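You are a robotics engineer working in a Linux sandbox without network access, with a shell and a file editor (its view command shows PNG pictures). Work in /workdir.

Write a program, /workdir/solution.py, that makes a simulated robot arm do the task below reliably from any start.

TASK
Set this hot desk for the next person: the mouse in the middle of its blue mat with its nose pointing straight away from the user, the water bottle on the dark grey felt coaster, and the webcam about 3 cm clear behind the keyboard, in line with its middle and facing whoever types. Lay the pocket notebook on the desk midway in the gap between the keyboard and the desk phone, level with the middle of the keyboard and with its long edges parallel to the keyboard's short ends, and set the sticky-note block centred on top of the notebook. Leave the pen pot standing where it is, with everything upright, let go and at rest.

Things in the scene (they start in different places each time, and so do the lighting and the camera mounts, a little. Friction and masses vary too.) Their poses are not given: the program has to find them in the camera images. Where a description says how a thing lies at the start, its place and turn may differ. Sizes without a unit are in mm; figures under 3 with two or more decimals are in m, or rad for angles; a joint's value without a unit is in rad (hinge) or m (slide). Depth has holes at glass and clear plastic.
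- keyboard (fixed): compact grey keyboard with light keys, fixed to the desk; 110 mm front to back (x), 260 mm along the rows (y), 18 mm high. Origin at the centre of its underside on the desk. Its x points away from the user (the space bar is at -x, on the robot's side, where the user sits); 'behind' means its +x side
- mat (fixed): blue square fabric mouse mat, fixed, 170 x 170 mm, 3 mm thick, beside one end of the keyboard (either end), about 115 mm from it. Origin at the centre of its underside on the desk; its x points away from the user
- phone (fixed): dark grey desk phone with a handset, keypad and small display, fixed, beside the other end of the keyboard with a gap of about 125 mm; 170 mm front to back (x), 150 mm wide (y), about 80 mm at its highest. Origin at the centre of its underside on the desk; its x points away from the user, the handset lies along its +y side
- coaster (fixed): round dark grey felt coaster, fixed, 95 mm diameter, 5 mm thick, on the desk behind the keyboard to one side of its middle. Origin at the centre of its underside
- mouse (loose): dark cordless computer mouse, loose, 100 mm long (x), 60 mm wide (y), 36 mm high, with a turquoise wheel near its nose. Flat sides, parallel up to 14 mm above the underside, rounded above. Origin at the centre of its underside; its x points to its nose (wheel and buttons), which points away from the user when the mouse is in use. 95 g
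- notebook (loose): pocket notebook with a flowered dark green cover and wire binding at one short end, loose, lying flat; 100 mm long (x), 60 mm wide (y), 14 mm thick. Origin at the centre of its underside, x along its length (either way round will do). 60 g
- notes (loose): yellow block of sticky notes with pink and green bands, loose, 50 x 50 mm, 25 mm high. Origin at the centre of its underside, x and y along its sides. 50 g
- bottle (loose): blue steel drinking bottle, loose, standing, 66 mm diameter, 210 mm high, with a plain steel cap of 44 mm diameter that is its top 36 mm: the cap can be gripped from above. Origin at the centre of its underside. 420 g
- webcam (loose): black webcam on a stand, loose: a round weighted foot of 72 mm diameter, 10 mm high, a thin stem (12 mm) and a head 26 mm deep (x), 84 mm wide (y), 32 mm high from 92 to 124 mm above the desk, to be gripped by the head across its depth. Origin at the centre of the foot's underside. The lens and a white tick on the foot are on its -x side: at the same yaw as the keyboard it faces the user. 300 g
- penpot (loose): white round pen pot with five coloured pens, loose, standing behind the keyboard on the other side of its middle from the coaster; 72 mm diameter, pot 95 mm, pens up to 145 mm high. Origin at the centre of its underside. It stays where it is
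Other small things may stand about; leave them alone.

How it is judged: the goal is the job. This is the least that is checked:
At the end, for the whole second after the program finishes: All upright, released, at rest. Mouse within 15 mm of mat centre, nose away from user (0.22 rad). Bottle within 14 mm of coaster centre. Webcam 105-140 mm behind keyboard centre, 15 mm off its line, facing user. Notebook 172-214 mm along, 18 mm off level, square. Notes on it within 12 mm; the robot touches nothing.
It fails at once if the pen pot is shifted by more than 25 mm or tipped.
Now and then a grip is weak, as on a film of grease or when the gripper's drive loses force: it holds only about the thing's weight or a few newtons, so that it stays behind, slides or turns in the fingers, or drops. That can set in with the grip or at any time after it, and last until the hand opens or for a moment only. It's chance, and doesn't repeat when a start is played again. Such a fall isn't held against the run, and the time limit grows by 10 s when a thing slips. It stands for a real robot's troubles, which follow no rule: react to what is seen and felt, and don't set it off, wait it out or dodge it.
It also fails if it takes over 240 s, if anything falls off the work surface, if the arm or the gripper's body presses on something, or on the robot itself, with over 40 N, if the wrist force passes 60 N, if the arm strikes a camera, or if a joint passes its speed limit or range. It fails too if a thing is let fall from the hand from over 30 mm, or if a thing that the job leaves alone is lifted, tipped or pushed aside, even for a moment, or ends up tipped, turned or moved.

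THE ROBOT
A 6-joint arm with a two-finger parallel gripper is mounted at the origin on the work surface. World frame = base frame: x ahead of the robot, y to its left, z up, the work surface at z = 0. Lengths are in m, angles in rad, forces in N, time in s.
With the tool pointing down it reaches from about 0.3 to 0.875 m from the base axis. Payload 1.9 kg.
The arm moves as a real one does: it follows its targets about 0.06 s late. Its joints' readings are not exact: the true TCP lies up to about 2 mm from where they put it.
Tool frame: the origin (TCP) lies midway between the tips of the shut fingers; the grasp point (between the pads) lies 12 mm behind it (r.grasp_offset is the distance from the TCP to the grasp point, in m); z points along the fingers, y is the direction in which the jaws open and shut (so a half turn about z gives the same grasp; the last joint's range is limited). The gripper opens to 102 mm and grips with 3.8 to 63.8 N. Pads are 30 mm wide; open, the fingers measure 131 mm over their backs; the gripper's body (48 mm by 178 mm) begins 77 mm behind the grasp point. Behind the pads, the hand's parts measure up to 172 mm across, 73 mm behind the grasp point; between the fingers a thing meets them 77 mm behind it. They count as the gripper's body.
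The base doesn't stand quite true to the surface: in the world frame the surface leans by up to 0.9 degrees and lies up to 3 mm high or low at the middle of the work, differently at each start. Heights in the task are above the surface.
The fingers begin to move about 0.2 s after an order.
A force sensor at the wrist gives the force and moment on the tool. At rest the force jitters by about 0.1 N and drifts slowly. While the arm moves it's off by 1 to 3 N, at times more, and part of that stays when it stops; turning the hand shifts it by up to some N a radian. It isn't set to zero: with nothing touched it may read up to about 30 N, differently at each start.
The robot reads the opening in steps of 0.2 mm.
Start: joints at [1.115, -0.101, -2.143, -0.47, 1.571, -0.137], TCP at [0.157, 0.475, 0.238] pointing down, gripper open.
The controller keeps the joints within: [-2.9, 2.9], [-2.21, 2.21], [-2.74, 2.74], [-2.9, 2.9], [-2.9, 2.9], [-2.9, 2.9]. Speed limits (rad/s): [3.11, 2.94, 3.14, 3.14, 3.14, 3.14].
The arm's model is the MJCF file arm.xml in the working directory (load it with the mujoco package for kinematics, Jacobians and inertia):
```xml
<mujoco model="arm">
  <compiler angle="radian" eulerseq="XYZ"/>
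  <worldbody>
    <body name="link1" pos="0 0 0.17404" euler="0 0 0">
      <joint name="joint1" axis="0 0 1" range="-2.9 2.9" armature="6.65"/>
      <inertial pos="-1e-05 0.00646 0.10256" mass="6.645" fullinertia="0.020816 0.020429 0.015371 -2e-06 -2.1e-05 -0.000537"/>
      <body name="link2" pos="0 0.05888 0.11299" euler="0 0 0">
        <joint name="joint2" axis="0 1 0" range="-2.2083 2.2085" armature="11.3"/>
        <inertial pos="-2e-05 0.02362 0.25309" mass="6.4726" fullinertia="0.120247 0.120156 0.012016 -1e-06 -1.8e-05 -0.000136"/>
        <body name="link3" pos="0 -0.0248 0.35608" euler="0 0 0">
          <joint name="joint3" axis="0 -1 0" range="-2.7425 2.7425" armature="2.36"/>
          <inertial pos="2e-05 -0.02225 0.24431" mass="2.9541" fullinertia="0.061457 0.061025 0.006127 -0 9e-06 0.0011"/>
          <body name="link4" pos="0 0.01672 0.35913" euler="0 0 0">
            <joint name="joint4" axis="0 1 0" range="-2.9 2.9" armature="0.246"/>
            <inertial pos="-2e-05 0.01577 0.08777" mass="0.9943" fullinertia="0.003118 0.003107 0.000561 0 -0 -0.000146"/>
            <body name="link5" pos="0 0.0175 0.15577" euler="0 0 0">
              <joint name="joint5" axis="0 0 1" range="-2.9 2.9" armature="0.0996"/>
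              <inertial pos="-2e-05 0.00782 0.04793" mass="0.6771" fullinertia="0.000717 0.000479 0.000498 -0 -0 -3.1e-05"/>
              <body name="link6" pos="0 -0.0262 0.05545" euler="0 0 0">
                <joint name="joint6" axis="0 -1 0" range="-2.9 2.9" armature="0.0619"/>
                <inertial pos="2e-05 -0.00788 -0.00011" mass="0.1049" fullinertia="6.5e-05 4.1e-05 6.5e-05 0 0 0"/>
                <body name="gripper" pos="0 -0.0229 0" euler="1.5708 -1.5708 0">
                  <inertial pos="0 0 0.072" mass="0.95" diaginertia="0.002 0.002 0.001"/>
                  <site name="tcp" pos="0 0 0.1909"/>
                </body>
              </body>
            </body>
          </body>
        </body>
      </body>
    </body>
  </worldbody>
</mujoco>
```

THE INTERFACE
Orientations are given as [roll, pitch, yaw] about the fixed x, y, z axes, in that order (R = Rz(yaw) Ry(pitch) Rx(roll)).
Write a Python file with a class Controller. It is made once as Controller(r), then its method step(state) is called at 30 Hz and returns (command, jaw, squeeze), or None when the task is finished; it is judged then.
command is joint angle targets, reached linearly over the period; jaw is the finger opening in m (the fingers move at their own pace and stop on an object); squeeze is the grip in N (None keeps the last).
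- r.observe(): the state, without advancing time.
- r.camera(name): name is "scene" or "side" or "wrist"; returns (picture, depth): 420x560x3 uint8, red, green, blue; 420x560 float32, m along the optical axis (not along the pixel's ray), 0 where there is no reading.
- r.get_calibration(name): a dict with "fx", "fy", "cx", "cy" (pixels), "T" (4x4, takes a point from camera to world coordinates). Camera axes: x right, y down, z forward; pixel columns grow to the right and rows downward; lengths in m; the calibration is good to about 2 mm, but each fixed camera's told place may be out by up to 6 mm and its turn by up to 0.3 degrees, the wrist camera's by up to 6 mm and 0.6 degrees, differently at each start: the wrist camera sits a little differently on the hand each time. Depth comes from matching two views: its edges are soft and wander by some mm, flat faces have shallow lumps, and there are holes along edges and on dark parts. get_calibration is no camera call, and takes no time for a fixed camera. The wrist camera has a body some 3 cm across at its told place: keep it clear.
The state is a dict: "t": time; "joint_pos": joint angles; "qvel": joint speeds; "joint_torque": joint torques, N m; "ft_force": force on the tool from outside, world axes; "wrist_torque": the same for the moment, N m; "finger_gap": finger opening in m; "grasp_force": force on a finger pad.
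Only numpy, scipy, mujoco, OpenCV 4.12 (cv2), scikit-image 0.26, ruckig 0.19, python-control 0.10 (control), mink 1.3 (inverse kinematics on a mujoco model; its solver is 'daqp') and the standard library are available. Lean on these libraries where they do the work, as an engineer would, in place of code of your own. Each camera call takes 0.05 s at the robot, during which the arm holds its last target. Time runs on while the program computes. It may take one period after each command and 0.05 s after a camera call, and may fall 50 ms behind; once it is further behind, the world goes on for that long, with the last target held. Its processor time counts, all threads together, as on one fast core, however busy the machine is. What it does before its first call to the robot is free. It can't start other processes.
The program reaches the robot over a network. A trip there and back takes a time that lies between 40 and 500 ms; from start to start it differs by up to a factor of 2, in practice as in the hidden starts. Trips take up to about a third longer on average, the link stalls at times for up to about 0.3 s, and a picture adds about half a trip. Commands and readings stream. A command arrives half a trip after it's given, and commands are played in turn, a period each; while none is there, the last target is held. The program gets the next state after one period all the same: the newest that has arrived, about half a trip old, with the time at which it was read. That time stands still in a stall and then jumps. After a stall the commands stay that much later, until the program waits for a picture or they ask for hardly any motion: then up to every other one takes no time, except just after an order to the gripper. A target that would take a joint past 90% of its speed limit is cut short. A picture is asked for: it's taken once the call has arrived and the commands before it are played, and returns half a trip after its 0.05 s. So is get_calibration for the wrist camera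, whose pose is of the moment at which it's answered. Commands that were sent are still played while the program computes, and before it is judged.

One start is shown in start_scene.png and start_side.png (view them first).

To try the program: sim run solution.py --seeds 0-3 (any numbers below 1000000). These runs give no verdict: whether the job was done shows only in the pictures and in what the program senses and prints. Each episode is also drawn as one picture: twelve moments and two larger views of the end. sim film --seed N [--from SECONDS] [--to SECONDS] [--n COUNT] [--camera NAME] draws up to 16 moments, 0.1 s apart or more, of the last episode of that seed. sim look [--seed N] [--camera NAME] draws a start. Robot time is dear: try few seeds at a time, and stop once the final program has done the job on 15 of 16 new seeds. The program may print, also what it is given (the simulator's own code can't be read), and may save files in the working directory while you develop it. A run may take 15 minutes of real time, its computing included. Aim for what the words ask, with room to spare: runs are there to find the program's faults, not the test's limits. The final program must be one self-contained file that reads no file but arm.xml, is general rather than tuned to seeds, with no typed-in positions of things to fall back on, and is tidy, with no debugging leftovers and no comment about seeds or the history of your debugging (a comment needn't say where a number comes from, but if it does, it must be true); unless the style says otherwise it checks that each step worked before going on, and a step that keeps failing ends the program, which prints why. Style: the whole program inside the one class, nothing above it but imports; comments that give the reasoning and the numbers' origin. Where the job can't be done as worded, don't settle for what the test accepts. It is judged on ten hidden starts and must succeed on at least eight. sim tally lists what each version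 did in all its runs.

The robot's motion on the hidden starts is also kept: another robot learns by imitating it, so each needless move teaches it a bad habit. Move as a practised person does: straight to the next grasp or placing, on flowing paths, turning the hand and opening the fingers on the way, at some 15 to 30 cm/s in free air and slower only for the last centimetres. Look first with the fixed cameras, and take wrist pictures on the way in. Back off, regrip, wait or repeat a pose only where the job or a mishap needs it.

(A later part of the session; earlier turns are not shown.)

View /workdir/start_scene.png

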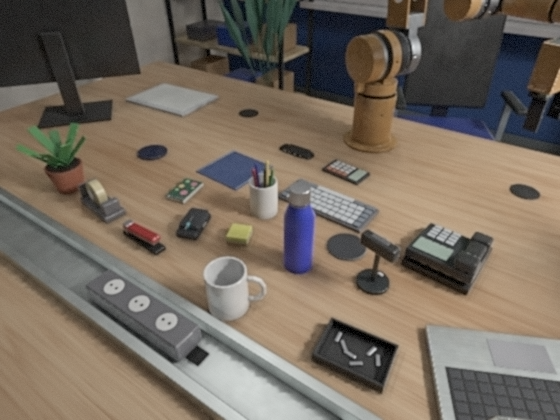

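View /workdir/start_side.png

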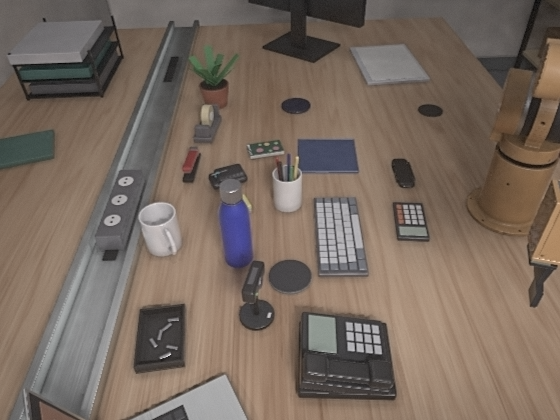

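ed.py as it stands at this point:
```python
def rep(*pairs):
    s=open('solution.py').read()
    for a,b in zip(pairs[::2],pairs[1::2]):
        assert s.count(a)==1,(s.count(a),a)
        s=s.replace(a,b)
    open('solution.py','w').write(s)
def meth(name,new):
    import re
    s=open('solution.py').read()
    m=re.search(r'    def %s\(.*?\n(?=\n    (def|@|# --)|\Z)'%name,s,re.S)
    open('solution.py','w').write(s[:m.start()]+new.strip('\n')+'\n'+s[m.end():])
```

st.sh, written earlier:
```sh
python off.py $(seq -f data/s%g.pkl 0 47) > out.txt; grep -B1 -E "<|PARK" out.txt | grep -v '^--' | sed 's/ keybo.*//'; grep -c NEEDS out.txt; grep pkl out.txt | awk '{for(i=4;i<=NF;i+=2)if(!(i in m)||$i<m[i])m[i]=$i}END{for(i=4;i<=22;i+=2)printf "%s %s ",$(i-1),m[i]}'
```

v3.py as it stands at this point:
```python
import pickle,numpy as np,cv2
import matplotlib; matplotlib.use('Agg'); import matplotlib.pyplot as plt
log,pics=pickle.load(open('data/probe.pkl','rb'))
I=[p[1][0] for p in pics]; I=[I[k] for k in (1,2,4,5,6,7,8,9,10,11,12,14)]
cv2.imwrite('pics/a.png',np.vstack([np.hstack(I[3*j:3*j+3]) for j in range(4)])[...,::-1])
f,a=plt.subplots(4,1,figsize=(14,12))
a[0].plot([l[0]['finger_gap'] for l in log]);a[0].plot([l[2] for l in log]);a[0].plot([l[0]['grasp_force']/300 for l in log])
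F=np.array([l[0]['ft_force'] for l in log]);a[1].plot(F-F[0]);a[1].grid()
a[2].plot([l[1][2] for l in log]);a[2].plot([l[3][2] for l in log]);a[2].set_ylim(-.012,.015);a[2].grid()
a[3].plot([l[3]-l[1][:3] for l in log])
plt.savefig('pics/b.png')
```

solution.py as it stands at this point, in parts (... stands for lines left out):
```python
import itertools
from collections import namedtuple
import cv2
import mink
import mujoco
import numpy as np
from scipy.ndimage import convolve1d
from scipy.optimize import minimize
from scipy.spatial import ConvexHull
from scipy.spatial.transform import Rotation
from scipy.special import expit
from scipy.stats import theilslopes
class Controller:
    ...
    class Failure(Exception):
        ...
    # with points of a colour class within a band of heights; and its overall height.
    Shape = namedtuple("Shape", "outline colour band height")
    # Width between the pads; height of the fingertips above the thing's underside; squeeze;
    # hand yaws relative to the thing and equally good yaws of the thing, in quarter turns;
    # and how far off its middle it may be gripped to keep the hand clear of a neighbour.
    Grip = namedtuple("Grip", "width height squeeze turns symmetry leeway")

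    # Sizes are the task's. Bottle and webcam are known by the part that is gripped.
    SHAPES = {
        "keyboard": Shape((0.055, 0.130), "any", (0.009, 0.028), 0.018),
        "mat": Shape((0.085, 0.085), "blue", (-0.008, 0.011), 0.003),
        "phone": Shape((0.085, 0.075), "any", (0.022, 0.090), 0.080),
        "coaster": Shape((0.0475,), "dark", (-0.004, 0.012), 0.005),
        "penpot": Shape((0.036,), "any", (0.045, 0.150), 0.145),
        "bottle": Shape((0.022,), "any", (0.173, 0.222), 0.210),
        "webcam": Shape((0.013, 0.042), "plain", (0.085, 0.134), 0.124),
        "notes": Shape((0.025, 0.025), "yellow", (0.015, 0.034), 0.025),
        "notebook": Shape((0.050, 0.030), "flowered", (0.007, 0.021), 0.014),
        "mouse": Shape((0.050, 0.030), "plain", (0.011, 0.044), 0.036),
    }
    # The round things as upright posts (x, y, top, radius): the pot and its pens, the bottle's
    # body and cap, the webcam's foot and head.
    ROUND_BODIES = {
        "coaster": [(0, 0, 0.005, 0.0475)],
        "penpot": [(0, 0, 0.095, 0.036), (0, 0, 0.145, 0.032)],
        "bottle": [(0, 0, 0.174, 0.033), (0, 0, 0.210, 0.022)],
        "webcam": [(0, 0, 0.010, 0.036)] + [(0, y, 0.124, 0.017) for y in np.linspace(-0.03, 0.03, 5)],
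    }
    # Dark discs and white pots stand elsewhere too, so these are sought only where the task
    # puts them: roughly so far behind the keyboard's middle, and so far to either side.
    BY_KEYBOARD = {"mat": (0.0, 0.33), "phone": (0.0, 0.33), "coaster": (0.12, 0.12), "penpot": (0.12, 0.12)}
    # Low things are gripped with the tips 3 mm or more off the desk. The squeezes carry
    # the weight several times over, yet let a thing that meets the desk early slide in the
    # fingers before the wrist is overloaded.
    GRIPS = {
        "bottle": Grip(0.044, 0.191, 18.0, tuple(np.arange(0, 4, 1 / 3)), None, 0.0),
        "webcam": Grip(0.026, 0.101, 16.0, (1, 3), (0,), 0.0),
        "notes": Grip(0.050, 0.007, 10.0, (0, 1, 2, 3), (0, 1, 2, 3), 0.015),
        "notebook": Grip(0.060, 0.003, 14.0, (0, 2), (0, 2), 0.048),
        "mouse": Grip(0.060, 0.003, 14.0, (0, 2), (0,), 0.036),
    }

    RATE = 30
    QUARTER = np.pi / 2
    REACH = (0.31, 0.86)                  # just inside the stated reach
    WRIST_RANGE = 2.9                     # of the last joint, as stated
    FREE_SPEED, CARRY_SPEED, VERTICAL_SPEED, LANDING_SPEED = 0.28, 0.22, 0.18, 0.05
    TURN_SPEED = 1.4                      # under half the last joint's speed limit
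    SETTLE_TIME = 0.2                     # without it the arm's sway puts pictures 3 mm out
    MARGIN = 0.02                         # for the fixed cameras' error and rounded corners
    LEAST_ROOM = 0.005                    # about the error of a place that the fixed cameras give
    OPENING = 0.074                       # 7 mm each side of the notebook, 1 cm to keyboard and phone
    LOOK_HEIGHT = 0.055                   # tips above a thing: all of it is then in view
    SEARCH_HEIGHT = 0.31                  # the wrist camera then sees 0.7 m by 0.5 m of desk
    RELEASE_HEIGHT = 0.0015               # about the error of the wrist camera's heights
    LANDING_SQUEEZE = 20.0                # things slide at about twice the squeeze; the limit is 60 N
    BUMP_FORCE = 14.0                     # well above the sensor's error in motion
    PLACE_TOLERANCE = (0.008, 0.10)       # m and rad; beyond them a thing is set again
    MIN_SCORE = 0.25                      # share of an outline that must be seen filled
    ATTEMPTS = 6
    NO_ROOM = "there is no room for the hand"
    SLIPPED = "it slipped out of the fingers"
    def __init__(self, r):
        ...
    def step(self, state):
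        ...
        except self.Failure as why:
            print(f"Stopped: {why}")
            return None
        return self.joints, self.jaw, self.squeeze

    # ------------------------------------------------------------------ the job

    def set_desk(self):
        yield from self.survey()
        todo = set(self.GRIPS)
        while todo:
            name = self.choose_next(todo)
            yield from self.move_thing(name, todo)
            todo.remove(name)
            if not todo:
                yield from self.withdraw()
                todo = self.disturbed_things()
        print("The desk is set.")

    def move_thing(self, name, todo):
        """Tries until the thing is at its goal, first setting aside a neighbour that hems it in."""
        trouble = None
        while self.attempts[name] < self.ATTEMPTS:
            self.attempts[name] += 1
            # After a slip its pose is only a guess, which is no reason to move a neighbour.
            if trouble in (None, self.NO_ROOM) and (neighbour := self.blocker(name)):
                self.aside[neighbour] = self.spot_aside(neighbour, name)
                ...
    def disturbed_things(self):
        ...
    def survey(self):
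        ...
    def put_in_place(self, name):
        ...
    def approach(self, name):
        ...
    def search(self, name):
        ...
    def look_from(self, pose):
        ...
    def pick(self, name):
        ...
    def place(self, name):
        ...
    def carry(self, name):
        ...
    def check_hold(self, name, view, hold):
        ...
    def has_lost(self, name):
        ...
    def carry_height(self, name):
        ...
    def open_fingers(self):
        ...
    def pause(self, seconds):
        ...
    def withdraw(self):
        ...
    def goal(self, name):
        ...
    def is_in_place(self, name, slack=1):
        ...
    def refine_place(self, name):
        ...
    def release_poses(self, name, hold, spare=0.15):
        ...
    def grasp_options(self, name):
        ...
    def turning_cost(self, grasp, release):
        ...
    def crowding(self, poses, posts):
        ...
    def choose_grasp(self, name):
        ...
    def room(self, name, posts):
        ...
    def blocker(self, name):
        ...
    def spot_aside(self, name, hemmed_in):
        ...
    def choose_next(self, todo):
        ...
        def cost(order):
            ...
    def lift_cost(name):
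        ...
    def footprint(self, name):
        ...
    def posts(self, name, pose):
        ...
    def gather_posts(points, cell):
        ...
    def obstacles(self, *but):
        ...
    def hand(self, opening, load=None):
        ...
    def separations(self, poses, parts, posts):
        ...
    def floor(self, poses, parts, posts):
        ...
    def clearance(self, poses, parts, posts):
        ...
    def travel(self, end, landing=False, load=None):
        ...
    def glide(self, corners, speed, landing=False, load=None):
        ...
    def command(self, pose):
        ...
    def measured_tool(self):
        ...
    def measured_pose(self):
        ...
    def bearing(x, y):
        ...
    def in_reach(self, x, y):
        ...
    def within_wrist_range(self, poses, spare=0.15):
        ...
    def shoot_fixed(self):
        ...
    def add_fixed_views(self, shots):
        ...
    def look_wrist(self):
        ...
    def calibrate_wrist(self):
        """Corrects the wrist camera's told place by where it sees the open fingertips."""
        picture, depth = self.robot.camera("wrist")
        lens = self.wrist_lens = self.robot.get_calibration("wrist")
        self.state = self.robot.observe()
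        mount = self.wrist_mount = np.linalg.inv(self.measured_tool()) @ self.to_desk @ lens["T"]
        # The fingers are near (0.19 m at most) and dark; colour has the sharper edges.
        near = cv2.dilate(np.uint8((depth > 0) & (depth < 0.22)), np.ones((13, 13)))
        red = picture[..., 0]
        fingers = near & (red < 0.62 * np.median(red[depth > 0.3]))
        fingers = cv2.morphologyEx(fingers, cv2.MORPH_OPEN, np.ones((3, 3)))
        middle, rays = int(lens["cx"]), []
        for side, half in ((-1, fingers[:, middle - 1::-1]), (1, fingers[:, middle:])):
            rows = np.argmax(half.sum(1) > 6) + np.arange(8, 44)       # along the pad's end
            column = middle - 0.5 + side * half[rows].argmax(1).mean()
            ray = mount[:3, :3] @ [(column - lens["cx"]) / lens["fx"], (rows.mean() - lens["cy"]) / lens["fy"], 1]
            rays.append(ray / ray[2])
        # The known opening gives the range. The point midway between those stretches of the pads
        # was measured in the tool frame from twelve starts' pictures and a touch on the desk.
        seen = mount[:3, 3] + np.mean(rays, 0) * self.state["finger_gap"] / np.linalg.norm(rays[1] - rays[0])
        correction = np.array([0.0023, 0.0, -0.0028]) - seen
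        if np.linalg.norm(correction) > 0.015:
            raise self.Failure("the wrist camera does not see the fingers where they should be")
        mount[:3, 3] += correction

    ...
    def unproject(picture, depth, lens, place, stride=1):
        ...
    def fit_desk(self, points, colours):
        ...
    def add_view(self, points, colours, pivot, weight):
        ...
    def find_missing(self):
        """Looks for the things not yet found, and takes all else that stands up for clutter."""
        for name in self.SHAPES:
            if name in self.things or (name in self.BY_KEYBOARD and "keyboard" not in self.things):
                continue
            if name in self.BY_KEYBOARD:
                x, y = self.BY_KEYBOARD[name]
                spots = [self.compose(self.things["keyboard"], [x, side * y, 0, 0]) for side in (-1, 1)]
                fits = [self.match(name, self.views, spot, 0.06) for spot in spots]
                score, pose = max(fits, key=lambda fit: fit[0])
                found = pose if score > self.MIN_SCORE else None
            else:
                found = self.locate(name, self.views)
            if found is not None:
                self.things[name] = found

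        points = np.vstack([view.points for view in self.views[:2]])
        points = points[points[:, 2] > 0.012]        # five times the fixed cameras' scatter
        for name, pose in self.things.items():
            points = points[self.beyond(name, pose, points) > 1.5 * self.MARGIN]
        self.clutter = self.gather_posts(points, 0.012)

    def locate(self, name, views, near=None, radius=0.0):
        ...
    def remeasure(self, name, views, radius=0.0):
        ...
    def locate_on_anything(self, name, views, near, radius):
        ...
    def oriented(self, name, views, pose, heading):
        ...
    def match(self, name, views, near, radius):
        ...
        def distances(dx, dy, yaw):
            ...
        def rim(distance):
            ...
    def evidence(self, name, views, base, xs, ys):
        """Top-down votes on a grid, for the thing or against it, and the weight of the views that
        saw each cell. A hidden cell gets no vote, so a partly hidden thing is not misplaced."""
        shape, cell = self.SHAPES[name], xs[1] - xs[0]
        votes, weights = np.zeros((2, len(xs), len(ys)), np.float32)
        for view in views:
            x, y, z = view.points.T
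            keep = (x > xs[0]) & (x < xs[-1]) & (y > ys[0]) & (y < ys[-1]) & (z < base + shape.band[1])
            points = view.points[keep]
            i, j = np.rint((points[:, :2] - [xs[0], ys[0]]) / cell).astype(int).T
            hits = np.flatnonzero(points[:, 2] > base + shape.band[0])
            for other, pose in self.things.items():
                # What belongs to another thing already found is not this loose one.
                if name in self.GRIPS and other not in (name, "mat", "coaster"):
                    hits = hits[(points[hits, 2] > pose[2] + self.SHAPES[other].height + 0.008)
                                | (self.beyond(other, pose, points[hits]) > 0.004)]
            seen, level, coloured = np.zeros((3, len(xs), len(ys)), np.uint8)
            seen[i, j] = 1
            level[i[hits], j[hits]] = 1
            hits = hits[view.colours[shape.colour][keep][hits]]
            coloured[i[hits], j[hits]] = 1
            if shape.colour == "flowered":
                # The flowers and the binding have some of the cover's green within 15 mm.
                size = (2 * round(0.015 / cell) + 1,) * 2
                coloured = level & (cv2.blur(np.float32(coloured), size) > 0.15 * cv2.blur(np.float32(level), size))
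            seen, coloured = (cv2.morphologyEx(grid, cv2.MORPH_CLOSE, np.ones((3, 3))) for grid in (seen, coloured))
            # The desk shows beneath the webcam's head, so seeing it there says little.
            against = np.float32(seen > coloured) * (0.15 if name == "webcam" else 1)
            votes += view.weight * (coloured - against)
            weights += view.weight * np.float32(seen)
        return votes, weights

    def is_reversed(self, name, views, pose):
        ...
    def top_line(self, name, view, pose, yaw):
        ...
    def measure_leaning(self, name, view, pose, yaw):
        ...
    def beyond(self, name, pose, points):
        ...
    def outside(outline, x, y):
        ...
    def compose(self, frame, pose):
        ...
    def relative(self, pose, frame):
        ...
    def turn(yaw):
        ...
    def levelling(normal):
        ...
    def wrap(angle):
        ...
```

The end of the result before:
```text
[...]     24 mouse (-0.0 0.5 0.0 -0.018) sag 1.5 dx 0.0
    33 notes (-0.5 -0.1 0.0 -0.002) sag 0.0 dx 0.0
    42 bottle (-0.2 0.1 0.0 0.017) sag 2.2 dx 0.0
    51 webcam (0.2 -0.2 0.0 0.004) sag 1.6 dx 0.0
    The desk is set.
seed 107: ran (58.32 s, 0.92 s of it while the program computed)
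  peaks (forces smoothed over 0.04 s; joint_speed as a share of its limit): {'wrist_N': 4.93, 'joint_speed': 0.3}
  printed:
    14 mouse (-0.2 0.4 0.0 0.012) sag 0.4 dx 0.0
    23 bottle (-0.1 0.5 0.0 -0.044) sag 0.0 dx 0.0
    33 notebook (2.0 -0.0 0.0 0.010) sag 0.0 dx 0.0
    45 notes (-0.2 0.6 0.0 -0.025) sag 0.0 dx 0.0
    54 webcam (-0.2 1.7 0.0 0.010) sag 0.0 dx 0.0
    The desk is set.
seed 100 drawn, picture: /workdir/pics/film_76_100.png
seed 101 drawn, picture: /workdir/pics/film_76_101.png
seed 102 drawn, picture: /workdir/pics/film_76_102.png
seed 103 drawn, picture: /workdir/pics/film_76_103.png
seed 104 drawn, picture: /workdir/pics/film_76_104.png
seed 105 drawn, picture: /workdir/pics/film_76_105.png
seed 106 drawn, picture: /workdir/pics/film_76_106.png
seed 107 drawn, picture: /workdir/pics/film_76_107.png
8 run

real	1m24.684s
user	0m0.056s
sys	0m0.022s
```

```bash
cd /workdir; cat > an.py <<'E'
exec(open('off.py').read().split('def why')[0])
import re,matplotlib; matplotlib.use('Agg'); import matplotlib.pyplot as plt
f,a=plt.subplots(4,3,figsize=(18,14))
for k,s in enumerate(sys.argv[1:]):
    log,pics,cal,wv=pickle.load(open(f'data/r{s}.pkl','rb'));txt=open(f'data/r{s}.txt').read()
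    D={n:p[1]+(cal[n],) for n,p in zip(('scene','side','wrist'),pics)};D['st']=pics[2][2]
    c=C(R(D));c.sc={};c.state=log[0][0];next(c.survey(),0)
    starts=[(float(t),n) for t,n in re.findall(r'([\d.]+) START (\w+)',txt)]
    W=[p for p in pics[3:] if p[0]=='wrist'];P=[];T=[];worst={}
    for l in log:
        c.state=l[0];t=l[0]['t'];j=min(sum(p[2]['t']<t for p in W),len(W)-1)
        c.desk_z=float(re.findall(r'desk ([-\d.]+)',txt)[max(j-1,0)])/1e3
        p=c.measured_pose();P.append(p);T.append(t);n=[n for t0,n in starts if t0<=t+.06 or t0==starts[0][0]][-1]
        parts=c.hand(l[0]['finger_gap'])
        if l[0]['grasp_force']>1: parts=c.hand(l[0]['finger_gap'],(n,c.relative(wv[j][1][n],wv[j][0])))
        for o,Q in [('clutter',c.clutter)]+[(o,c.posts(o,q)) for o,q in wv[j][1].items() if o not in(n,'mat','coaster')]:
            d=min(np.maximum(d,p[2]-g).min(initial=1) for d,g in c.separations(p[None],parts,Q));worst[o]=min(worst.get(o,1),d)
    Fo=np.array([np.linalg.norm(l[0]['ft_force']-log[0][0]['ft_force']) for l in log])
    rev=[]
    for n in('mouse','webcam'):
        t0=[t for t,m in starts if m==n][0];j=sum(p[2]['t']<t0+.1 for p in W);D['wrist']=W[j][1];D['st']=W[j][2];v=c.look_wrist();q=c.locate(n,[v],c.things[n],.05)
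        rev+=[int(c.is_reversed(n,V,q+[0,0,0,np.pi])) for V in(c.views[:2],[v])]
    print(s,'F %.0f@%.1f'%(Fo.max(),T[Fo.argmax()]),'rev',rev,*['%s %.0f'%(o[:5],d*1e3) for o,d in sorted(worst.items())])
    if k<4:
        P=np.array(P);Q=c.obstacles();a[k,0].scatter(-Q[:,1],Q[:,0],c=Q[:,2],s=4+(Q[:,3]*600)**2);a[k,0].plot(-P[:,1],P[:,0],'r');a[k,0].set_aspect(1);a[k,1].plot(-P[:,1],P[:,2]);a[k,1].set_aspect(1)
        tt=np.arange(0,T[-1],.1);a[k,2].plot(tt[1:],np.linalg.norm(np.diff([np.interp(tt,T,x) for x in P.T[:3]]),axis=0)*10)
plt.tight_layout();plt.savefig('pics/b.png',dpi=90)
E
python an.py $(seq 100 107)
```

View /workdir/pics/b.png

```text
100 F 22@53.4 rev [0, 1, 1, 1] bottl -12 clutt 24 keybo 8 mouse -12 noteb -10 notes -14 penpo 10 phone 7 webca 17
101 F 10@13.8 rev [0, 1, 1, 1] bottl 9 clutt 54 keybo 6 mouse -15 noteb -11 notes -8 penpo 10 phone 7 webca -21
102 F 8@40.2 rev [0, 1, 1, 1] bottl -16 clutt 46 keybo 10 mouse -14 noteb -10 notes 15 penpo 17 phone 8 webca -21
103 F 8@51.9 rev [1, 1, 1, 1] bottl -17 clutt 30 keybo 9 mouse -15 noteb -10 notes -8 penpo 9 phone 8 webca 100
104 F 8@34.5 rev [0, 1, 1, 1] bottl -17 clutt 23 keybo 12 mouse 19 noteb -10 notes -8 penpo 29 phone 8 webca -21
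105 F 10@28.3 rev [0, 1, 1, 1] bottl -18 clutt 30 keybo 12 mouse -15 noteb -9 notes 19 penpo 19 phone 8 webca -22
106 F 10@12.8 rev [1, 1, 1, 1] bottl -15 clutt 38 keybo 6 mouse -15 noteb -9 notes -14 penpo 11 phone 6 webca 36
107 F 6@20.5 rev [0, 1, 1, 1] bottl -17 clutt 35 keybo 12 mouse -15 noteb -8 notes -15 penpo 9 phone 8 webca 41
```

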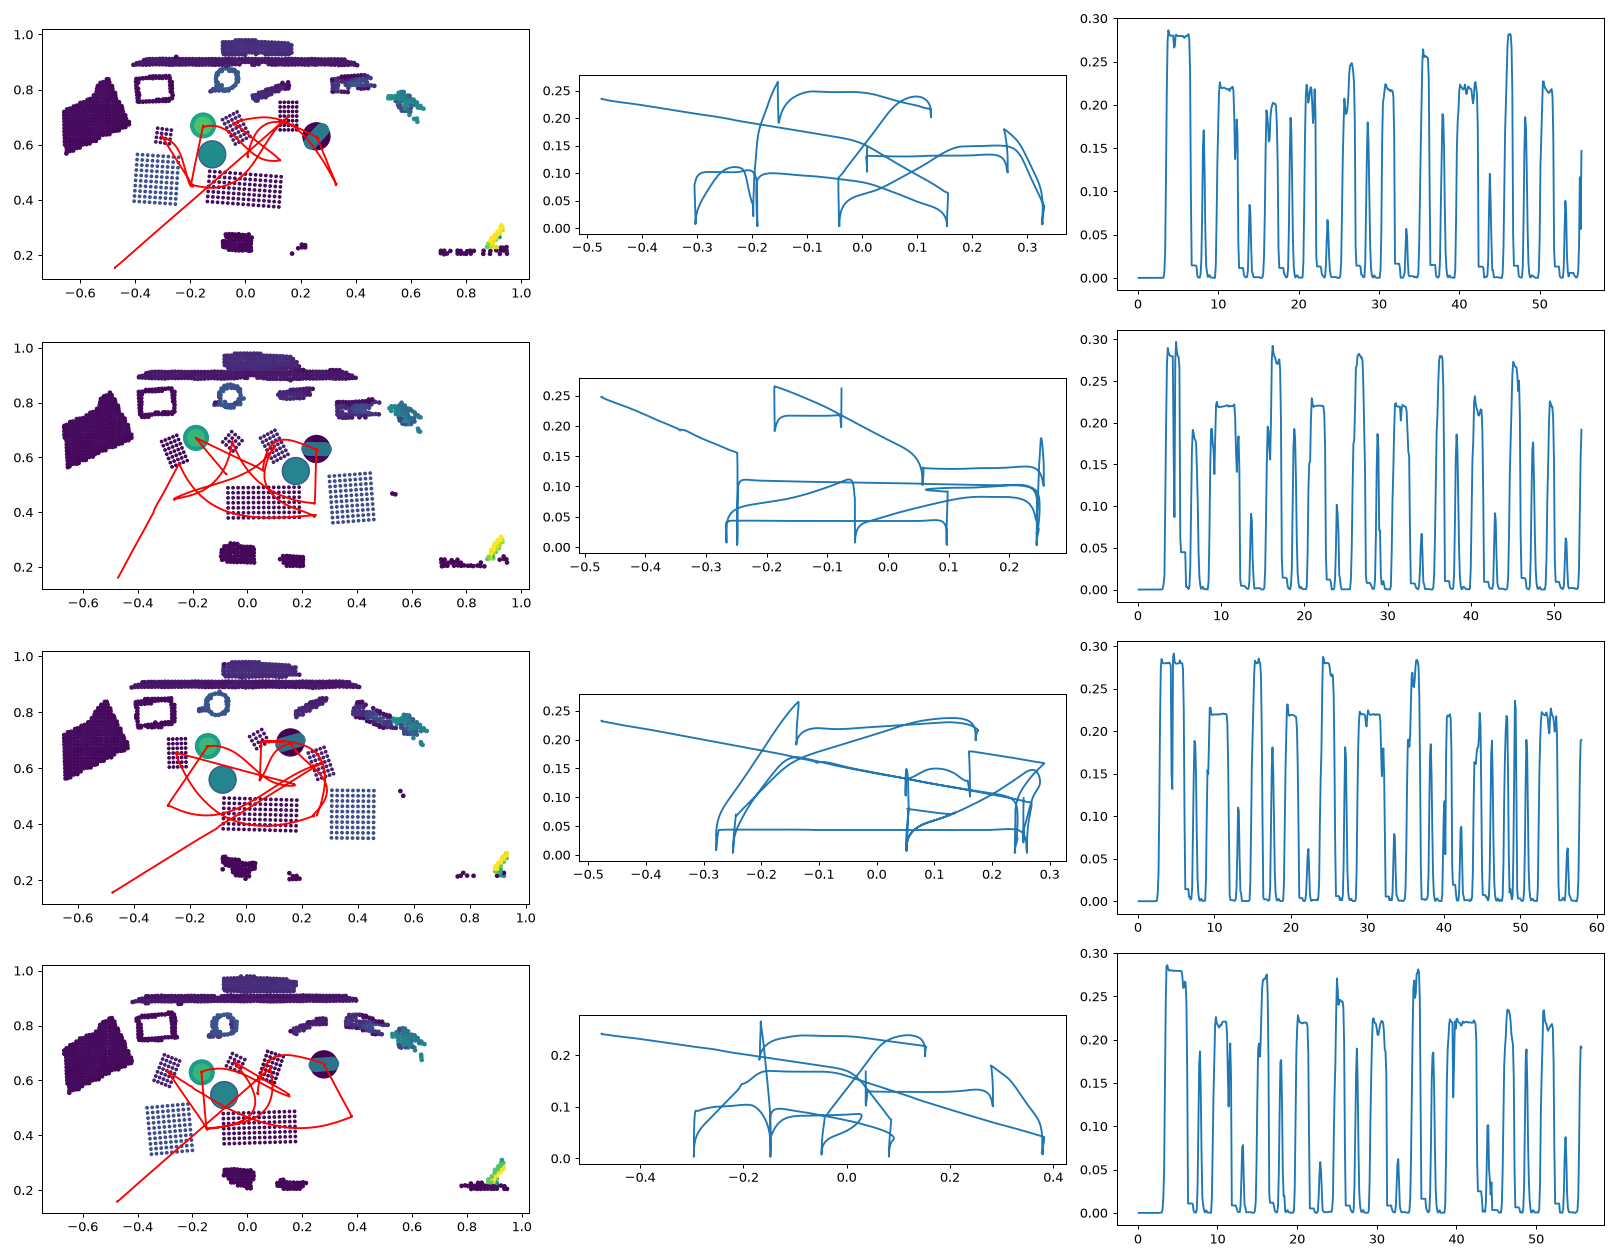

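```bash
cd /workdir; python - <<'E'
s=open('an.py').read().replace("        parts=c.hand(l[0]['finger_gap'])\n","        g=l[0]['finger_gap'];parts=c.hand(g)[1:]+[((0,y*(g/2+.0075)),(.015,.0075),0,'tool') for y in(-1,1)]\n");open('an.py','w').write(s)
import pickle,numpy as np
log=pickle.load(open('data/r100.pkl','rb'))[0]
print([(round(l[0]['t'],1),round(l[0]['grasp_force']),round(l[0]['ft_force'][2]-log[0][0]['ft_force'][2]),round(l[1][2]*1e3)) for l in log if 52.3<l[0]['t']<54][::2])
from ed import rep,meth
meth('set_desk','''
    def set_desk(self):
        yield from self.survey()
        yield from self.move_things(set(self.GRIPS))
        if disturbed := self.disturbed_things():
            yield from self.move_things(disturbed)
        print("The desk is set.")

    def move_things(self, todo):
        while todo:
            name = self.choose_next(todo)
            yield from self.move_thing(name, todo)
            todo.remove(name)
        yield from self.withdraw()
''')
pot='''        "penpot": Shape((0.036,), "any", (0.045, 0.150), 0.145),\n'''
rep(pot,'','''        "webcam": Shape(''',pot+'''        "webcam": Shape(''',
'''are known by the part that is gripped.''','''are known by the part that is gripped.
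    # Things are sought in this order, the least mistakable first.''',
'''is not this loose one.
                if name in self.GRIPS and''','''is not this loose one.
                if name in (*self.GRIPS, "penpot") and''',
'''    # Dark discs and white pots stand elsewhere too, so these are sought only where the task
    # puts them: roughly so far behind the keyboard's middle, and so far to either side.
''','''    # Dark discs and white pots stand elsewhere too, so these are sought only beside or just behind
    # the keyboard, as the task says: in windows so far behind its middle and to either side.
''','self.views, spot, 0.06)','self.views, spot, 0.08)',
"from twelve starts' pictures and a touch","from pictures of the hand and a touch",
"# without it the arm's sway puts pictures 3 mm out","# the arm sways by some 3 mm as it stops")
E
grep -A7 "START webcam" data/r100.txt; python an.py $(seq 100 107); sh st.sh; echo; awk 'length>115{print FILENAME": "FNR": "length}' solution.py; python -m pyflakes solution.py; sed -n 1,345p solution.py
```

```text
[(52.4, 16, 0, 129), (52.5, 16, -2, 128), (52.5, 16, -3, 126), (52.6, 16, -3, 122), (52.7, 16, -3, 117), (52.7, 16, -3, 112), (52.8, 16, -3, 108), (52.9, 16, -3, 105), (52.9, 16, -2, 104), (53.0, 16, -2, 103), (53.1, 16, -2, 103), (53.1, 16, -2, 103), (53.2, 16, -3, 103), (53.3, 16, -3, 103), (53.3, 16, 8, 103), (53.4, 16, 19, 103), (53.5, 16, 19, 103), (53.5, 16, 17, 103)]
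44.8 START webcam
47.3   look (630.7 -257.6 179.7 -0.736) err (-0.1 -0.0 0.2 -0.000) desk 4.6 gap 73.9 f 0.0
47.3   match webcam 0.87 (623.1 -264.7 0.0 0.830) d (-7.6 -7.1 0.0 -0.004)
47.3   match webcam 0.86 (623.0 -264.6 -0.6 0.828) d (-0.2 0.1 0.0 -0.002)
52.4   look (557.5 -7.1 129.4 -1.638) err (-0.0 0.3 -0.6 0.000) desk 5.2 gap 26.0 f 16.0
52.4   match keyboard 0.93 (436.9 -0.0 0.0 -0.073) d (0.1 -1.0 0.0 -0.006)
52.4   match webcam 0.85 (557.1 -8.8 28.9 -0.075) d (-0.4 -1.7 0.0 -0.008)
52.4   hold (0.0 0.0 -101.0 1.571) (0.0 0.0 -101.0 1.571) sag 0.0 dx 0.0 ()
100 F 22@53.4 rev [0, 1, 1, 1] bottl 12 clutt 24 keybo 8 mouse 6 noteb 1 notes 11 penpo 10 phone 7 webca 17
101 F 10@13.8 rev [0, 1, 1, 1] bottl 9 clutt 54 keybo 6 mouse 5 noteb 1 notes 11 penpo 10 phone 7 webca 17
102 F 8@40.2 rev [0, 1, 1, 1] bottl 12 clutt 42 keybo 10 mouse 6 noteb 1 notes 15 penpo 17 phone 8 webca 14
103 F 8@51.9 rev [1, 1, 1, 1] bottl 12 clutt 30 keybo 9 mouse 6 noteb 2 notes 10 penpo 9 phone 8 webca 100
104 F 8@34.5 rev [0, 1, 1, 1] bottl 11 clutt 23 keybo 12 mouse 19 noteb 1 notes 11 penpo 29 phone 8 webca 12
105 F 10@28.3 rev [0, 1, 1, 1] bottl 11 clutt 30 keybo 12 mouse 6 noteb 2 notes 19 penpo 19 phone 8 webca 18
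106 F 10@12.8 rev [1, 1, 1, 1] bottl 11 clutt 38 keybo 6 mouse 6 noteb 1 notes 11 penpo 11 phone 6 webca 36
107 F 6@20.5 rev [0, 1, 1, 1] bottl 11 clutt 35 keybo 12 mouse 6 noteb 1 notes 11 penpo 9 phone 8 webca 41
data/s7.pkl 0.63
    webcam [99 69]  bottle [99 99]  notebook [15  5]  mouse [23 99]  notes [10 21] <G bottle 1 11>
data/s19.pkl 0.57
    PARK webcam [-0.026 -0.03   0.     0.   ] mouse [20 99]  bottle [99 99]  webcam [99 57]  notebook [19 14]  notes [38 19] 
data/s26.pkl 0.60
    notebook [52  7]  mouse [76 99]  bottle [99 99]  webcam [45 68]  notes [42 11] <R clutter 0 12>
data/s27.pkl 0.60
    webcam [99 68]  notebook [69  7]  notes [51 19]  mouse [11 74] <G bottle 1 11> bottle [99 99] 
data/s30.pkl 0.62
    notebook [5 9] <G bottle 1 5><R penpot 1 9> notes [99 20]  bottle [99 99]  webcam [73 67]  mouse [57 99] 
data/s36.pkl 0.63
    notebook [ 4 10] <G penpot 1 5> notes [55 24]  webcam [73 29]  mouse [48 99]  bottle [99 99] 
0
keybo 0.82 mat 0.56 phone 0.58 coast 0.63 bottl 0.31 penpo 0.43 webca 0.37 notes 0.63 noteb 0.35 mouse 0.67 
solution.py: 402: 135
solution.py: 755: 116
solution.py: 892: 125
solution.py: 894: 117
solution.py: 923: 116
solution.py: 924: 116
import itertools
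from collections import namedtuple

import cv2
import mink
import mujoco
import numpy as np
from scipy.ndimage import convolve1d
from scipy.optimize import minimize
from scipy.spatial import ConvexHull
from scipy.spatial.transform import Rotation
from scipy.special import expit
from scipy.stats import theilslopes


class Controller:
    """Sets the hot desk with five top-down pick-and-place moves.

    The fixed cameras give the layout, and from it the order of the moves. Each move
    takes three wrist pictures: above the thing (where exactly is it?), above its place
    (where exactly is that, and has the thing slid in the fingers?) and as the fingers
    open (does it stand right?). Heights come from these pictures and not from touch:
    the arm is stiff (28 N/mm, measured against the desk), so over the delayed link
    even a creeping touch comes close to the force limit.

    All geometry is in the desk frame: the world frame turned so that the desk is level.
    A pose, of the TCP or of a thing's origin, is (x, y, z, yaw). The job is written as
    a generator that yields once for each control period.
    """

    class Failure(Exception):
        """A step that cannot be made to work; it ends the program."""

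    # Points with z above the desk, their colour classes, and the trust put in the view.
    View = namedtuple("View", "points colours weight")
    # What a thing looks like from above: an outline (a radius, or two half sides) filled
    # with points of a colour class within a band of heights; and its overall height.
    Shape = namedtuple("Shape", "outline colour band height")
    # Width between the pads; height of the fingertips above the thing's underside; squeeze;
    # hand yaws relative to the thing and equally good yaws of the thing, in quarter turns;
    # and how far off its middle it may be gripped to keep the hand clear of a neighbour.
    Grip = namedtuple("Grip", "width height squeeze turns symmetry leeway")

    # Sizes are the task's. Bottle and webcam are known by the part that is gripped.
    # Things are sought in this order, the least mistakable first.
    SHAPES = {
        "keyboard": Shape((0.055, 0.130), "any", (0.009, 0.028), 0.018),
        "mat": Shape((0.085, 0.085), "blue", (-0.008, 0.011), 0.003),
        "phone": Shape((0.085, 0.075), "any", (0.022, 0.090), 0.080),
        "coaster": Shape((0.0475,), "dark", (-0.004, 0.012), 0.005),
        "bottle": Shape((0.022,), "any", (0.173, 0.222), 0.210),
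        "penpot": Shape((0.036,), "any", (0.045, 0.150), 0.145),
        "webcam": Shape((0.013, 0.042), "plain", (0.085, 0.134), 0.124),
        "notes": Shape((0.025, 0.025), "yellow", (0.015, 0.034), 0.025),
        "notebook": Shape((0.050, 0.030), "flowered", (0.007, 0.021), 0.014),
        "mouse": Shape((0.050, 0.030), "plain", (0.011, 0.044), 0.036),
    }
    # The round things as upright posts (x, y, top, radius): the pot and its pens, the bottle's
    # body and cap, the webcam's foot and head.
    ROUND_BODIES = {
        "coaster": [(0, 0, 0.005, 0.0475)],
        "penpot": [(0, 0, 0.095, 0.036), (0, 0, 0.145, 0.032)],
        "bottle": [(0, 0, 0.174, 0.033), (0, 0, 0.210, 0.022)],
        "webcam": [(0, 0, 0.010, 0.036)] + [(0, y, 0.124, 0.017) for y in np.linspace(-0.03, 0.03, 5)],
    }
    # Dark discs and white pots stand elsewhere too, so these are sought only beside or just behind
    # the keyboard, as the task says: in windows so far behind its middle and to either side.
    BY_KEYBOARD = {"mat": (0.0, 0.33), "phone": (0.0, 0.33), "coaster": (0.12, 0.12), "penpot": (0.12, 0.12)}
    # Low things are gripped with the tips 3 mm or more off the desk. The squeezes carry
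    # the weight several times over, yet let a thing that meets the desk early slide in the
    # fingers before the wrist is overloaded.
    GRIPS = {
        "bottle": Grip(0.044, 0.191, 18.0, tuple(np.arange(0, 4, 1 / 3)), None, 0.0),
        "webcam": Grip(0.026, 0.101, 16.0, (1, 3), (0,), 0.0),
        "notes": Grip(0.050, 0.007, 10.0, (0, 1, 2, 3), (0, 1, 2, 3), 0.015),
        "notebook": Grip(0.060, 0.003, 14.0, (0, 2), (0, 2), 0.048),
        "mouse": Grip(0.060, 0.003, 14.0, (0, 2), (0,), 0.036),
    }

    RATE = 30
    QUARTER = np.pi / 2
    REACH = (0.31, 0.86)                  # just inside the stated reach
    WRIST_RANGE = 2.9                     # of the last joint, as stated
    FREE_SPEED, CARRY_SPEED, VERTICAL_SPEED, LANDING_SPEED = 0.28, 0.22, 0.18, 0.05
    TURN_SPEED = 1.4                      # under half the last joint's speed limit
    SETTLE_TIME = 0.2                     # the arm sways by some 3 mm as it stops
    MARGIN = 0.02                         # for the fixed cameras' error and rounded corners
    LEAST_ROOM = 0.005                    # about the error of a place that the fixed cameras give
    OPENING = 0.074                       # 7 mm each side of the notebook, 1 cm to keyboard and phone
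    LOOK_HEIGHT = 0.055                   # tips above a thing: all of it is then in view
    SEARCH_HEIGHT = 0.31                  # the wrist camera then sees 0.7 m by 0.5 m of desk
    RELEASE_HEIGHT = 0.0015               # about the error of the wrist camera's heights
    LANDING_SQUEEZE = 20.0                # things slide at about twice the squeeze; the limit is 60 N
    BUMP_FORCE = 14.0                     # well above the sensor's error in motion
    PLACE_TOLERANCE = (0.008, 0.10)       # m and rad; beyond them a thing is set again
    MIN_SCORE = 0.25                      # share of an outline that must be seen filled
    ATTEMPTS = 6
    NO_ROOM = "there is no room for the hand"
    SLIPPED = "it slipped out of the fingers"

    def __init__(self, r):
        self.robot = r
        self.arm = mink.Configuration(mujoco.MjModel.from_xml_path("arm.xml"))
        self.reach_task = mink.FrameTask("tcp", "site", position_cost=1.0, orientation_cost=1.0)
        self.state = None
        self.joints = None                # the last command, and the pose that it stands for
        self.pose = None
        self.jaw, self.squeeze = self.OPENING, 15.0
        self.to_desk = np.eye(4)
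        self.desk_z = 0.0                 # where the arm meets the desk, by the last wrist picture
        self.wrist_lens = None
        self.wrist_mount = None
        self.views = []
        self.things = {}                  # name: pose
        self.clutter = np.empty((0, 4))   # whatever else stands about, as posts
        self.nearby = np.empty((0, 4))    # what the wrist sees round the thing being picked, as posts
        self.lean = {}                    # name: slope along x, of the thing being picked
        self.aside = {}                   # name: the passing goal of a thing that is in the way
        self.attempts = dict.fromkeys(self.GRIPS, 0)
        self.job = self.set_desk()

    def step(self, state):
        self.state = state
        try:
            next(self.job)
        except StopIteration:
            return None
        except self.Failure as why:
            print(f"Stopped: {why}")
            return None
        return self.joints, self.jaw, self.squeeze

    # ------------------------------------------------------------------ the job

    def set_desk(self):
        yield from self.survey()
        yield from self.move_things(set(self.GRIPS))
        if disturbed := self.disturbed_things():
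            yield from self.move_things(disturbed)
        print("The desk is set.")

    def move_things(self, todo):
        while todo:
            name = self.choose_next(todo)
            yield from self.move_thing(name, todo)
            todo.remove(name)
        yield from self.withdraw()

    def move_thing(self, name, todo):
        """Tries until the thing is at its goal, first setting aside a neighbour that hems it in."""
        trouble = None
        while self.attempts[name] < self.ATTEMPTS:
            self.attempts[name] += 1
            # After a slip its pose is only a guess, which is no reason to move a neighbour.
            if trouble in (None, self.NO_ROOM) and (neighbour := self.blocker(name)):
                self.aside[neighbour] = self.spot_aside(neighbour, name)
                yield from self.move_thing(neighbour, todo)
                del self.aside[neighbour]
                todo.add(neighbour)
            elif trouble == self.NO_ROOM:
                break
            trouble = yield from self.put_in_place(name)
            self.nearby, self.lean = self.nearby[:0], {}
            if not trouble:
                return
            print(f"{name}: {trouble}")
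        yield from self.withdraw()
        raise self.Failure(f"could not place the {name} in {self.attempts[name]} tries")

    def disturbed_things(self):
        """A last look with the fixed cameras: the things that are now plainly somewhere else."""
        views = self.add_fixed_views(self.shoot_fixed())
        disturbed = set()
        for name in self.GRIPS.keys() - {"notebook"}:        # the notes hide it, and go where it goes
            # A score below zero means that something else is seen there, not that it is hidden.
            score, pose = self.match(name, views, self.things[name], 0.0)
            moved = np.linalg.norm((pose - self.things[name])[:2]) > self.MARGIN
            if score < -0.1 or (score > self.MIN_SCORE and moved):
                disturbed.add(name)
        return disturbed

    def survey(self):
        """Finds the desk, the named things and the clutter."""
        self.joints = np.array(self.state["joint_pos"])
        shots = self.shoot_fixed()
        # Each camera is up to 0.3 degrees out, the desk up to 0.9: take their mean normal.
        normal = sum(self.fit_desk(*self.unproject(*shot))[0] for shot in shots)
        self.to_desk[:3, :3] = self.levelling(normal)
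        self.pose = self.measured_pose()
        self.add_fixed_views(shots)
        self.calibrate_wrist()
        self.find_missing()
        # Only the tall things can hide another from both cameras: look behind them from above.
        for tall in ("bottle", "penpot", "webcam"):
            if len(self.things) < len(self.SHAPES) and tall in self.things:
                x, y = self.things[tall][:2]
                yield from self.look_from(np.array([x, y, self.SEARCH_HEIGHT, self.bearing(x, y)]))
                self.find_missing()
        if missing := [name for name in self.SHAPES if name not in self.things]:
            raise self.Failure(f"cannot find the {', '.join(missing)}")

    def put_in_place(self, name):
        """One try at moving a thing. Returns what went wrong, or None."""
        if not (yield from self.approach(name)):
            yield from self.search(name)
            return "it was not where it was expected"
        if self.is_in_place(name):
            return None
        trouble = yield from self.pick(name)
        if trouble:
            yield from self.open_fingers()
            return trouble
        return (yield from self.place(name))

    def approach(self, name):
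        """Brings the open hand above the thing and measures it. Returns whether it is there."""
        for _ in range(2):
            expected = self.things[name]
            above = self.choose_grasp(name)[0]
            above[2] = max(expected[2] + self.SHAPES[name].height + self.LOOK_HEIGHT,
                           self.floor(above[None], self.hand(self.jaw), self.obstacles())[0])
            view = yield from self.look_from(above)
            found = self.locate_on_anything(name, [view], expected, 0.12)
            if found is None:
                return False
            found, slope = self.measure_leaning(name, view, found, found[3]) or (found, 0.0)
            if found[2] < 0.002:                     # within the picture's error of lying on the desk
                found[2] = slope = 0.0
            self.things[name], self.lean = found, {name: slope}
            # Further off than this it may have been partly out of the picture: look again.
            if np.linalg.norm((found - expected)[:2]) < 0.04:
                break
        distance = self.beyond(name, found, view.points)
        around = (distance > 0.012) & (distance < 0.12) & (view.points[:, 2] > 0.008)
        self.nearby = self.gather_posts(view.points[around], 0.006)
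        return True

    def search(self, name):
        """Looks for a lost thing with all three cameras."""
        view = yield from self.look_from(np.array([*self.pose[:2], self.SEARCH_HEIGHT, self.pose[3]]))
        found = self.locate_on_anything(name, [view] + self.add_fixed_views(self.shoot_fixed()),
                                        self.things[name], 0.3)
        if found is None:
            raise self.Failure(f"the {name} is nowhere to be seen upright")
        self.things[name] = found

    def look_from(self, pose):
        yield from self.travel(pose)
        yield from self.pause(self.SETTLE_TIME)
        return self.look_wrist()

    def pick(self, name):
        grip = self.GRIPS[name]
        grasp = self.choose_grasp(name)[0]
        if self.clearance(grasp[None], self.hand(self.jaw), self.obstacles(name))[0] < 0:
            # Perhaps a neighbour is not where it was thought to be.
            for other in self.GRIPS.keys() - {name}:
                self.remeasure(other, self.views[-1:], 0.04)
            return self.NO_ROOM
        if trouble := (yield from self.travel(grasp, landing=True)):
            return trouble
        # Off the middle, the pads also have to bear the weight's moment.
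        lever = np.linalg.norm((grasp - self.things[name])[:2])
        self.jaw, self.squeeze = 0.0, grip.squeeze * (1 + lever / 0.03)
        # The fingers have stopped once they have left the open position and three
        # readings in a row agree; 2.5 s covers the slowest link.
        gaps = {}
        for _ in range(int(2.5 * self.RATE)):
            yield
            gaps[self.state["t"]] = self.state["finger_gap"]
            recent = list(gaps.values())[-3:]
            if len(recent) == 3 and recent[-1] < self.OPENING - 0.004 and np.ptp(recent) < 0.0005:
                break
        if abs(self.state["finger_gap"] - grip.width) > 0.004:
            return f"the fingers stopped at {1000 * self.state['finger_gap']:.0f} mm"
        return None

    def place(self, name):
        """Carries the gripped thing to its place, lets go and checks the result."""
        trouble = yield from self.carry(name)
        yield from self.open_fingers()
        if trouble:
            self.things[name][2] = 0.0
            return trouble
        view = self.look_wrist()
        if self.state["finger_gap"] < self.GRIPS[name].width + 0.004:
            raise self.Failure("the fingers do not open")
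        found = self.locate(name, [view], self.goal(name), 0.03)
        if found is None:
            return "it was not seen standing after its release"
        self.things[name] = found
        return None if self.is_in_place(name) else "it came to rest off its place"

    def carry(self, name):
        """Takes the thing to just above its place, looks, and sets it down. Returns any trouble."""
        hold = self.relative(self.things[name], self.pose)
        # The jaws have centred the thing and squared it up.
        hold[1], hold[3] = 0.0, np.round(hold[3] / self.QUARTER) * self.QUARTER
        releases = self.release_poses(name, hold)
        cost = self.crowding(releases, self.obstacles(name)) + self.turning_cost(self.pose, releases.T)
        hover = releases[np.argmin(cost)]
        hover[2] = max(hover[2] + self.MARGIN, self.carry_height(name) - hold[2])
        if trouble := (yield from self.travel(hover, load=(name, hold))):
            return trouble
        yield from self.pause(self.SETTLE_TIME)
        view = self.look_wrist()
        if self.has_lost(name):
            return self.SLIPPED
        self.refine_place(name)
        sag = self.check_hold(name, view, hold)
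        releases = self.release_poses(name, hold, spare=0.03)
        release = releases[np.argmin(abs(releases[:, 3] - self.pose[3]))]
        release[2] += self.RELEASE_HEIGHT + sag
        if self.clearance(release[None], self.hand(self.OPENING), self.posts("penpot", self.things["penpot"])) < 0:
            release[:2] = self.pose[:2]              # better to grip it afresh than to nudge the pot
        self.squeeze = min(self.squeeze, self.LANDING_SQUEEZE)
        return (yield from self.glide([self.pose, release], self.VERTICAL_SPEED, True, (name, hold)))

    def check_hold(self, name, view, hold):
        """Updates hold if the thing has slid along the pads; returns how much lower it hangs."""
        measured = self.measure_leaning(name, view, self.compose(self.pose, hold), self.pose[3])
        if measured is None:
            return 0.008                             # unknown: a short fall is safer than a push
        seen, slope = self.relative(measured[0], self.pose), measured[1]
        # It is the top that is seen, and the underside that has to land on the place.
        height = self.SHAPES[name].height
        underside = seen[0] + slope * height
        if abs(underside - hold[0]) > 0.003 + 0.03 * height:         # beyond the picture's noise
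            hold[0] = underside
        # Turned in the fingers, it lands on one end first and settles when let go.
        return max(hold[2] - seen[2] + abs(slope) * max(self.footprint(name)), 0.0)

    def has_lost(self, name):
        return self.state["finger_gap"] < self.GRIPS[name].width - 0.004

    def carry_height(self, name):
        """Things are carried low, so that one that slips lands upright, but high enough for it
        to fall clear of the fingers, which would otherwise drag it over."""
        return max(self.SHAPES[name].height - self.GRIPS[name].height + 0.006, 0.025)

    def open_fingers(self):
        """Waits out the fingers' 0.2 s delay and their stroke."""
        self.jaw = self.OPENING
        yield from self.pause(0.4)
```

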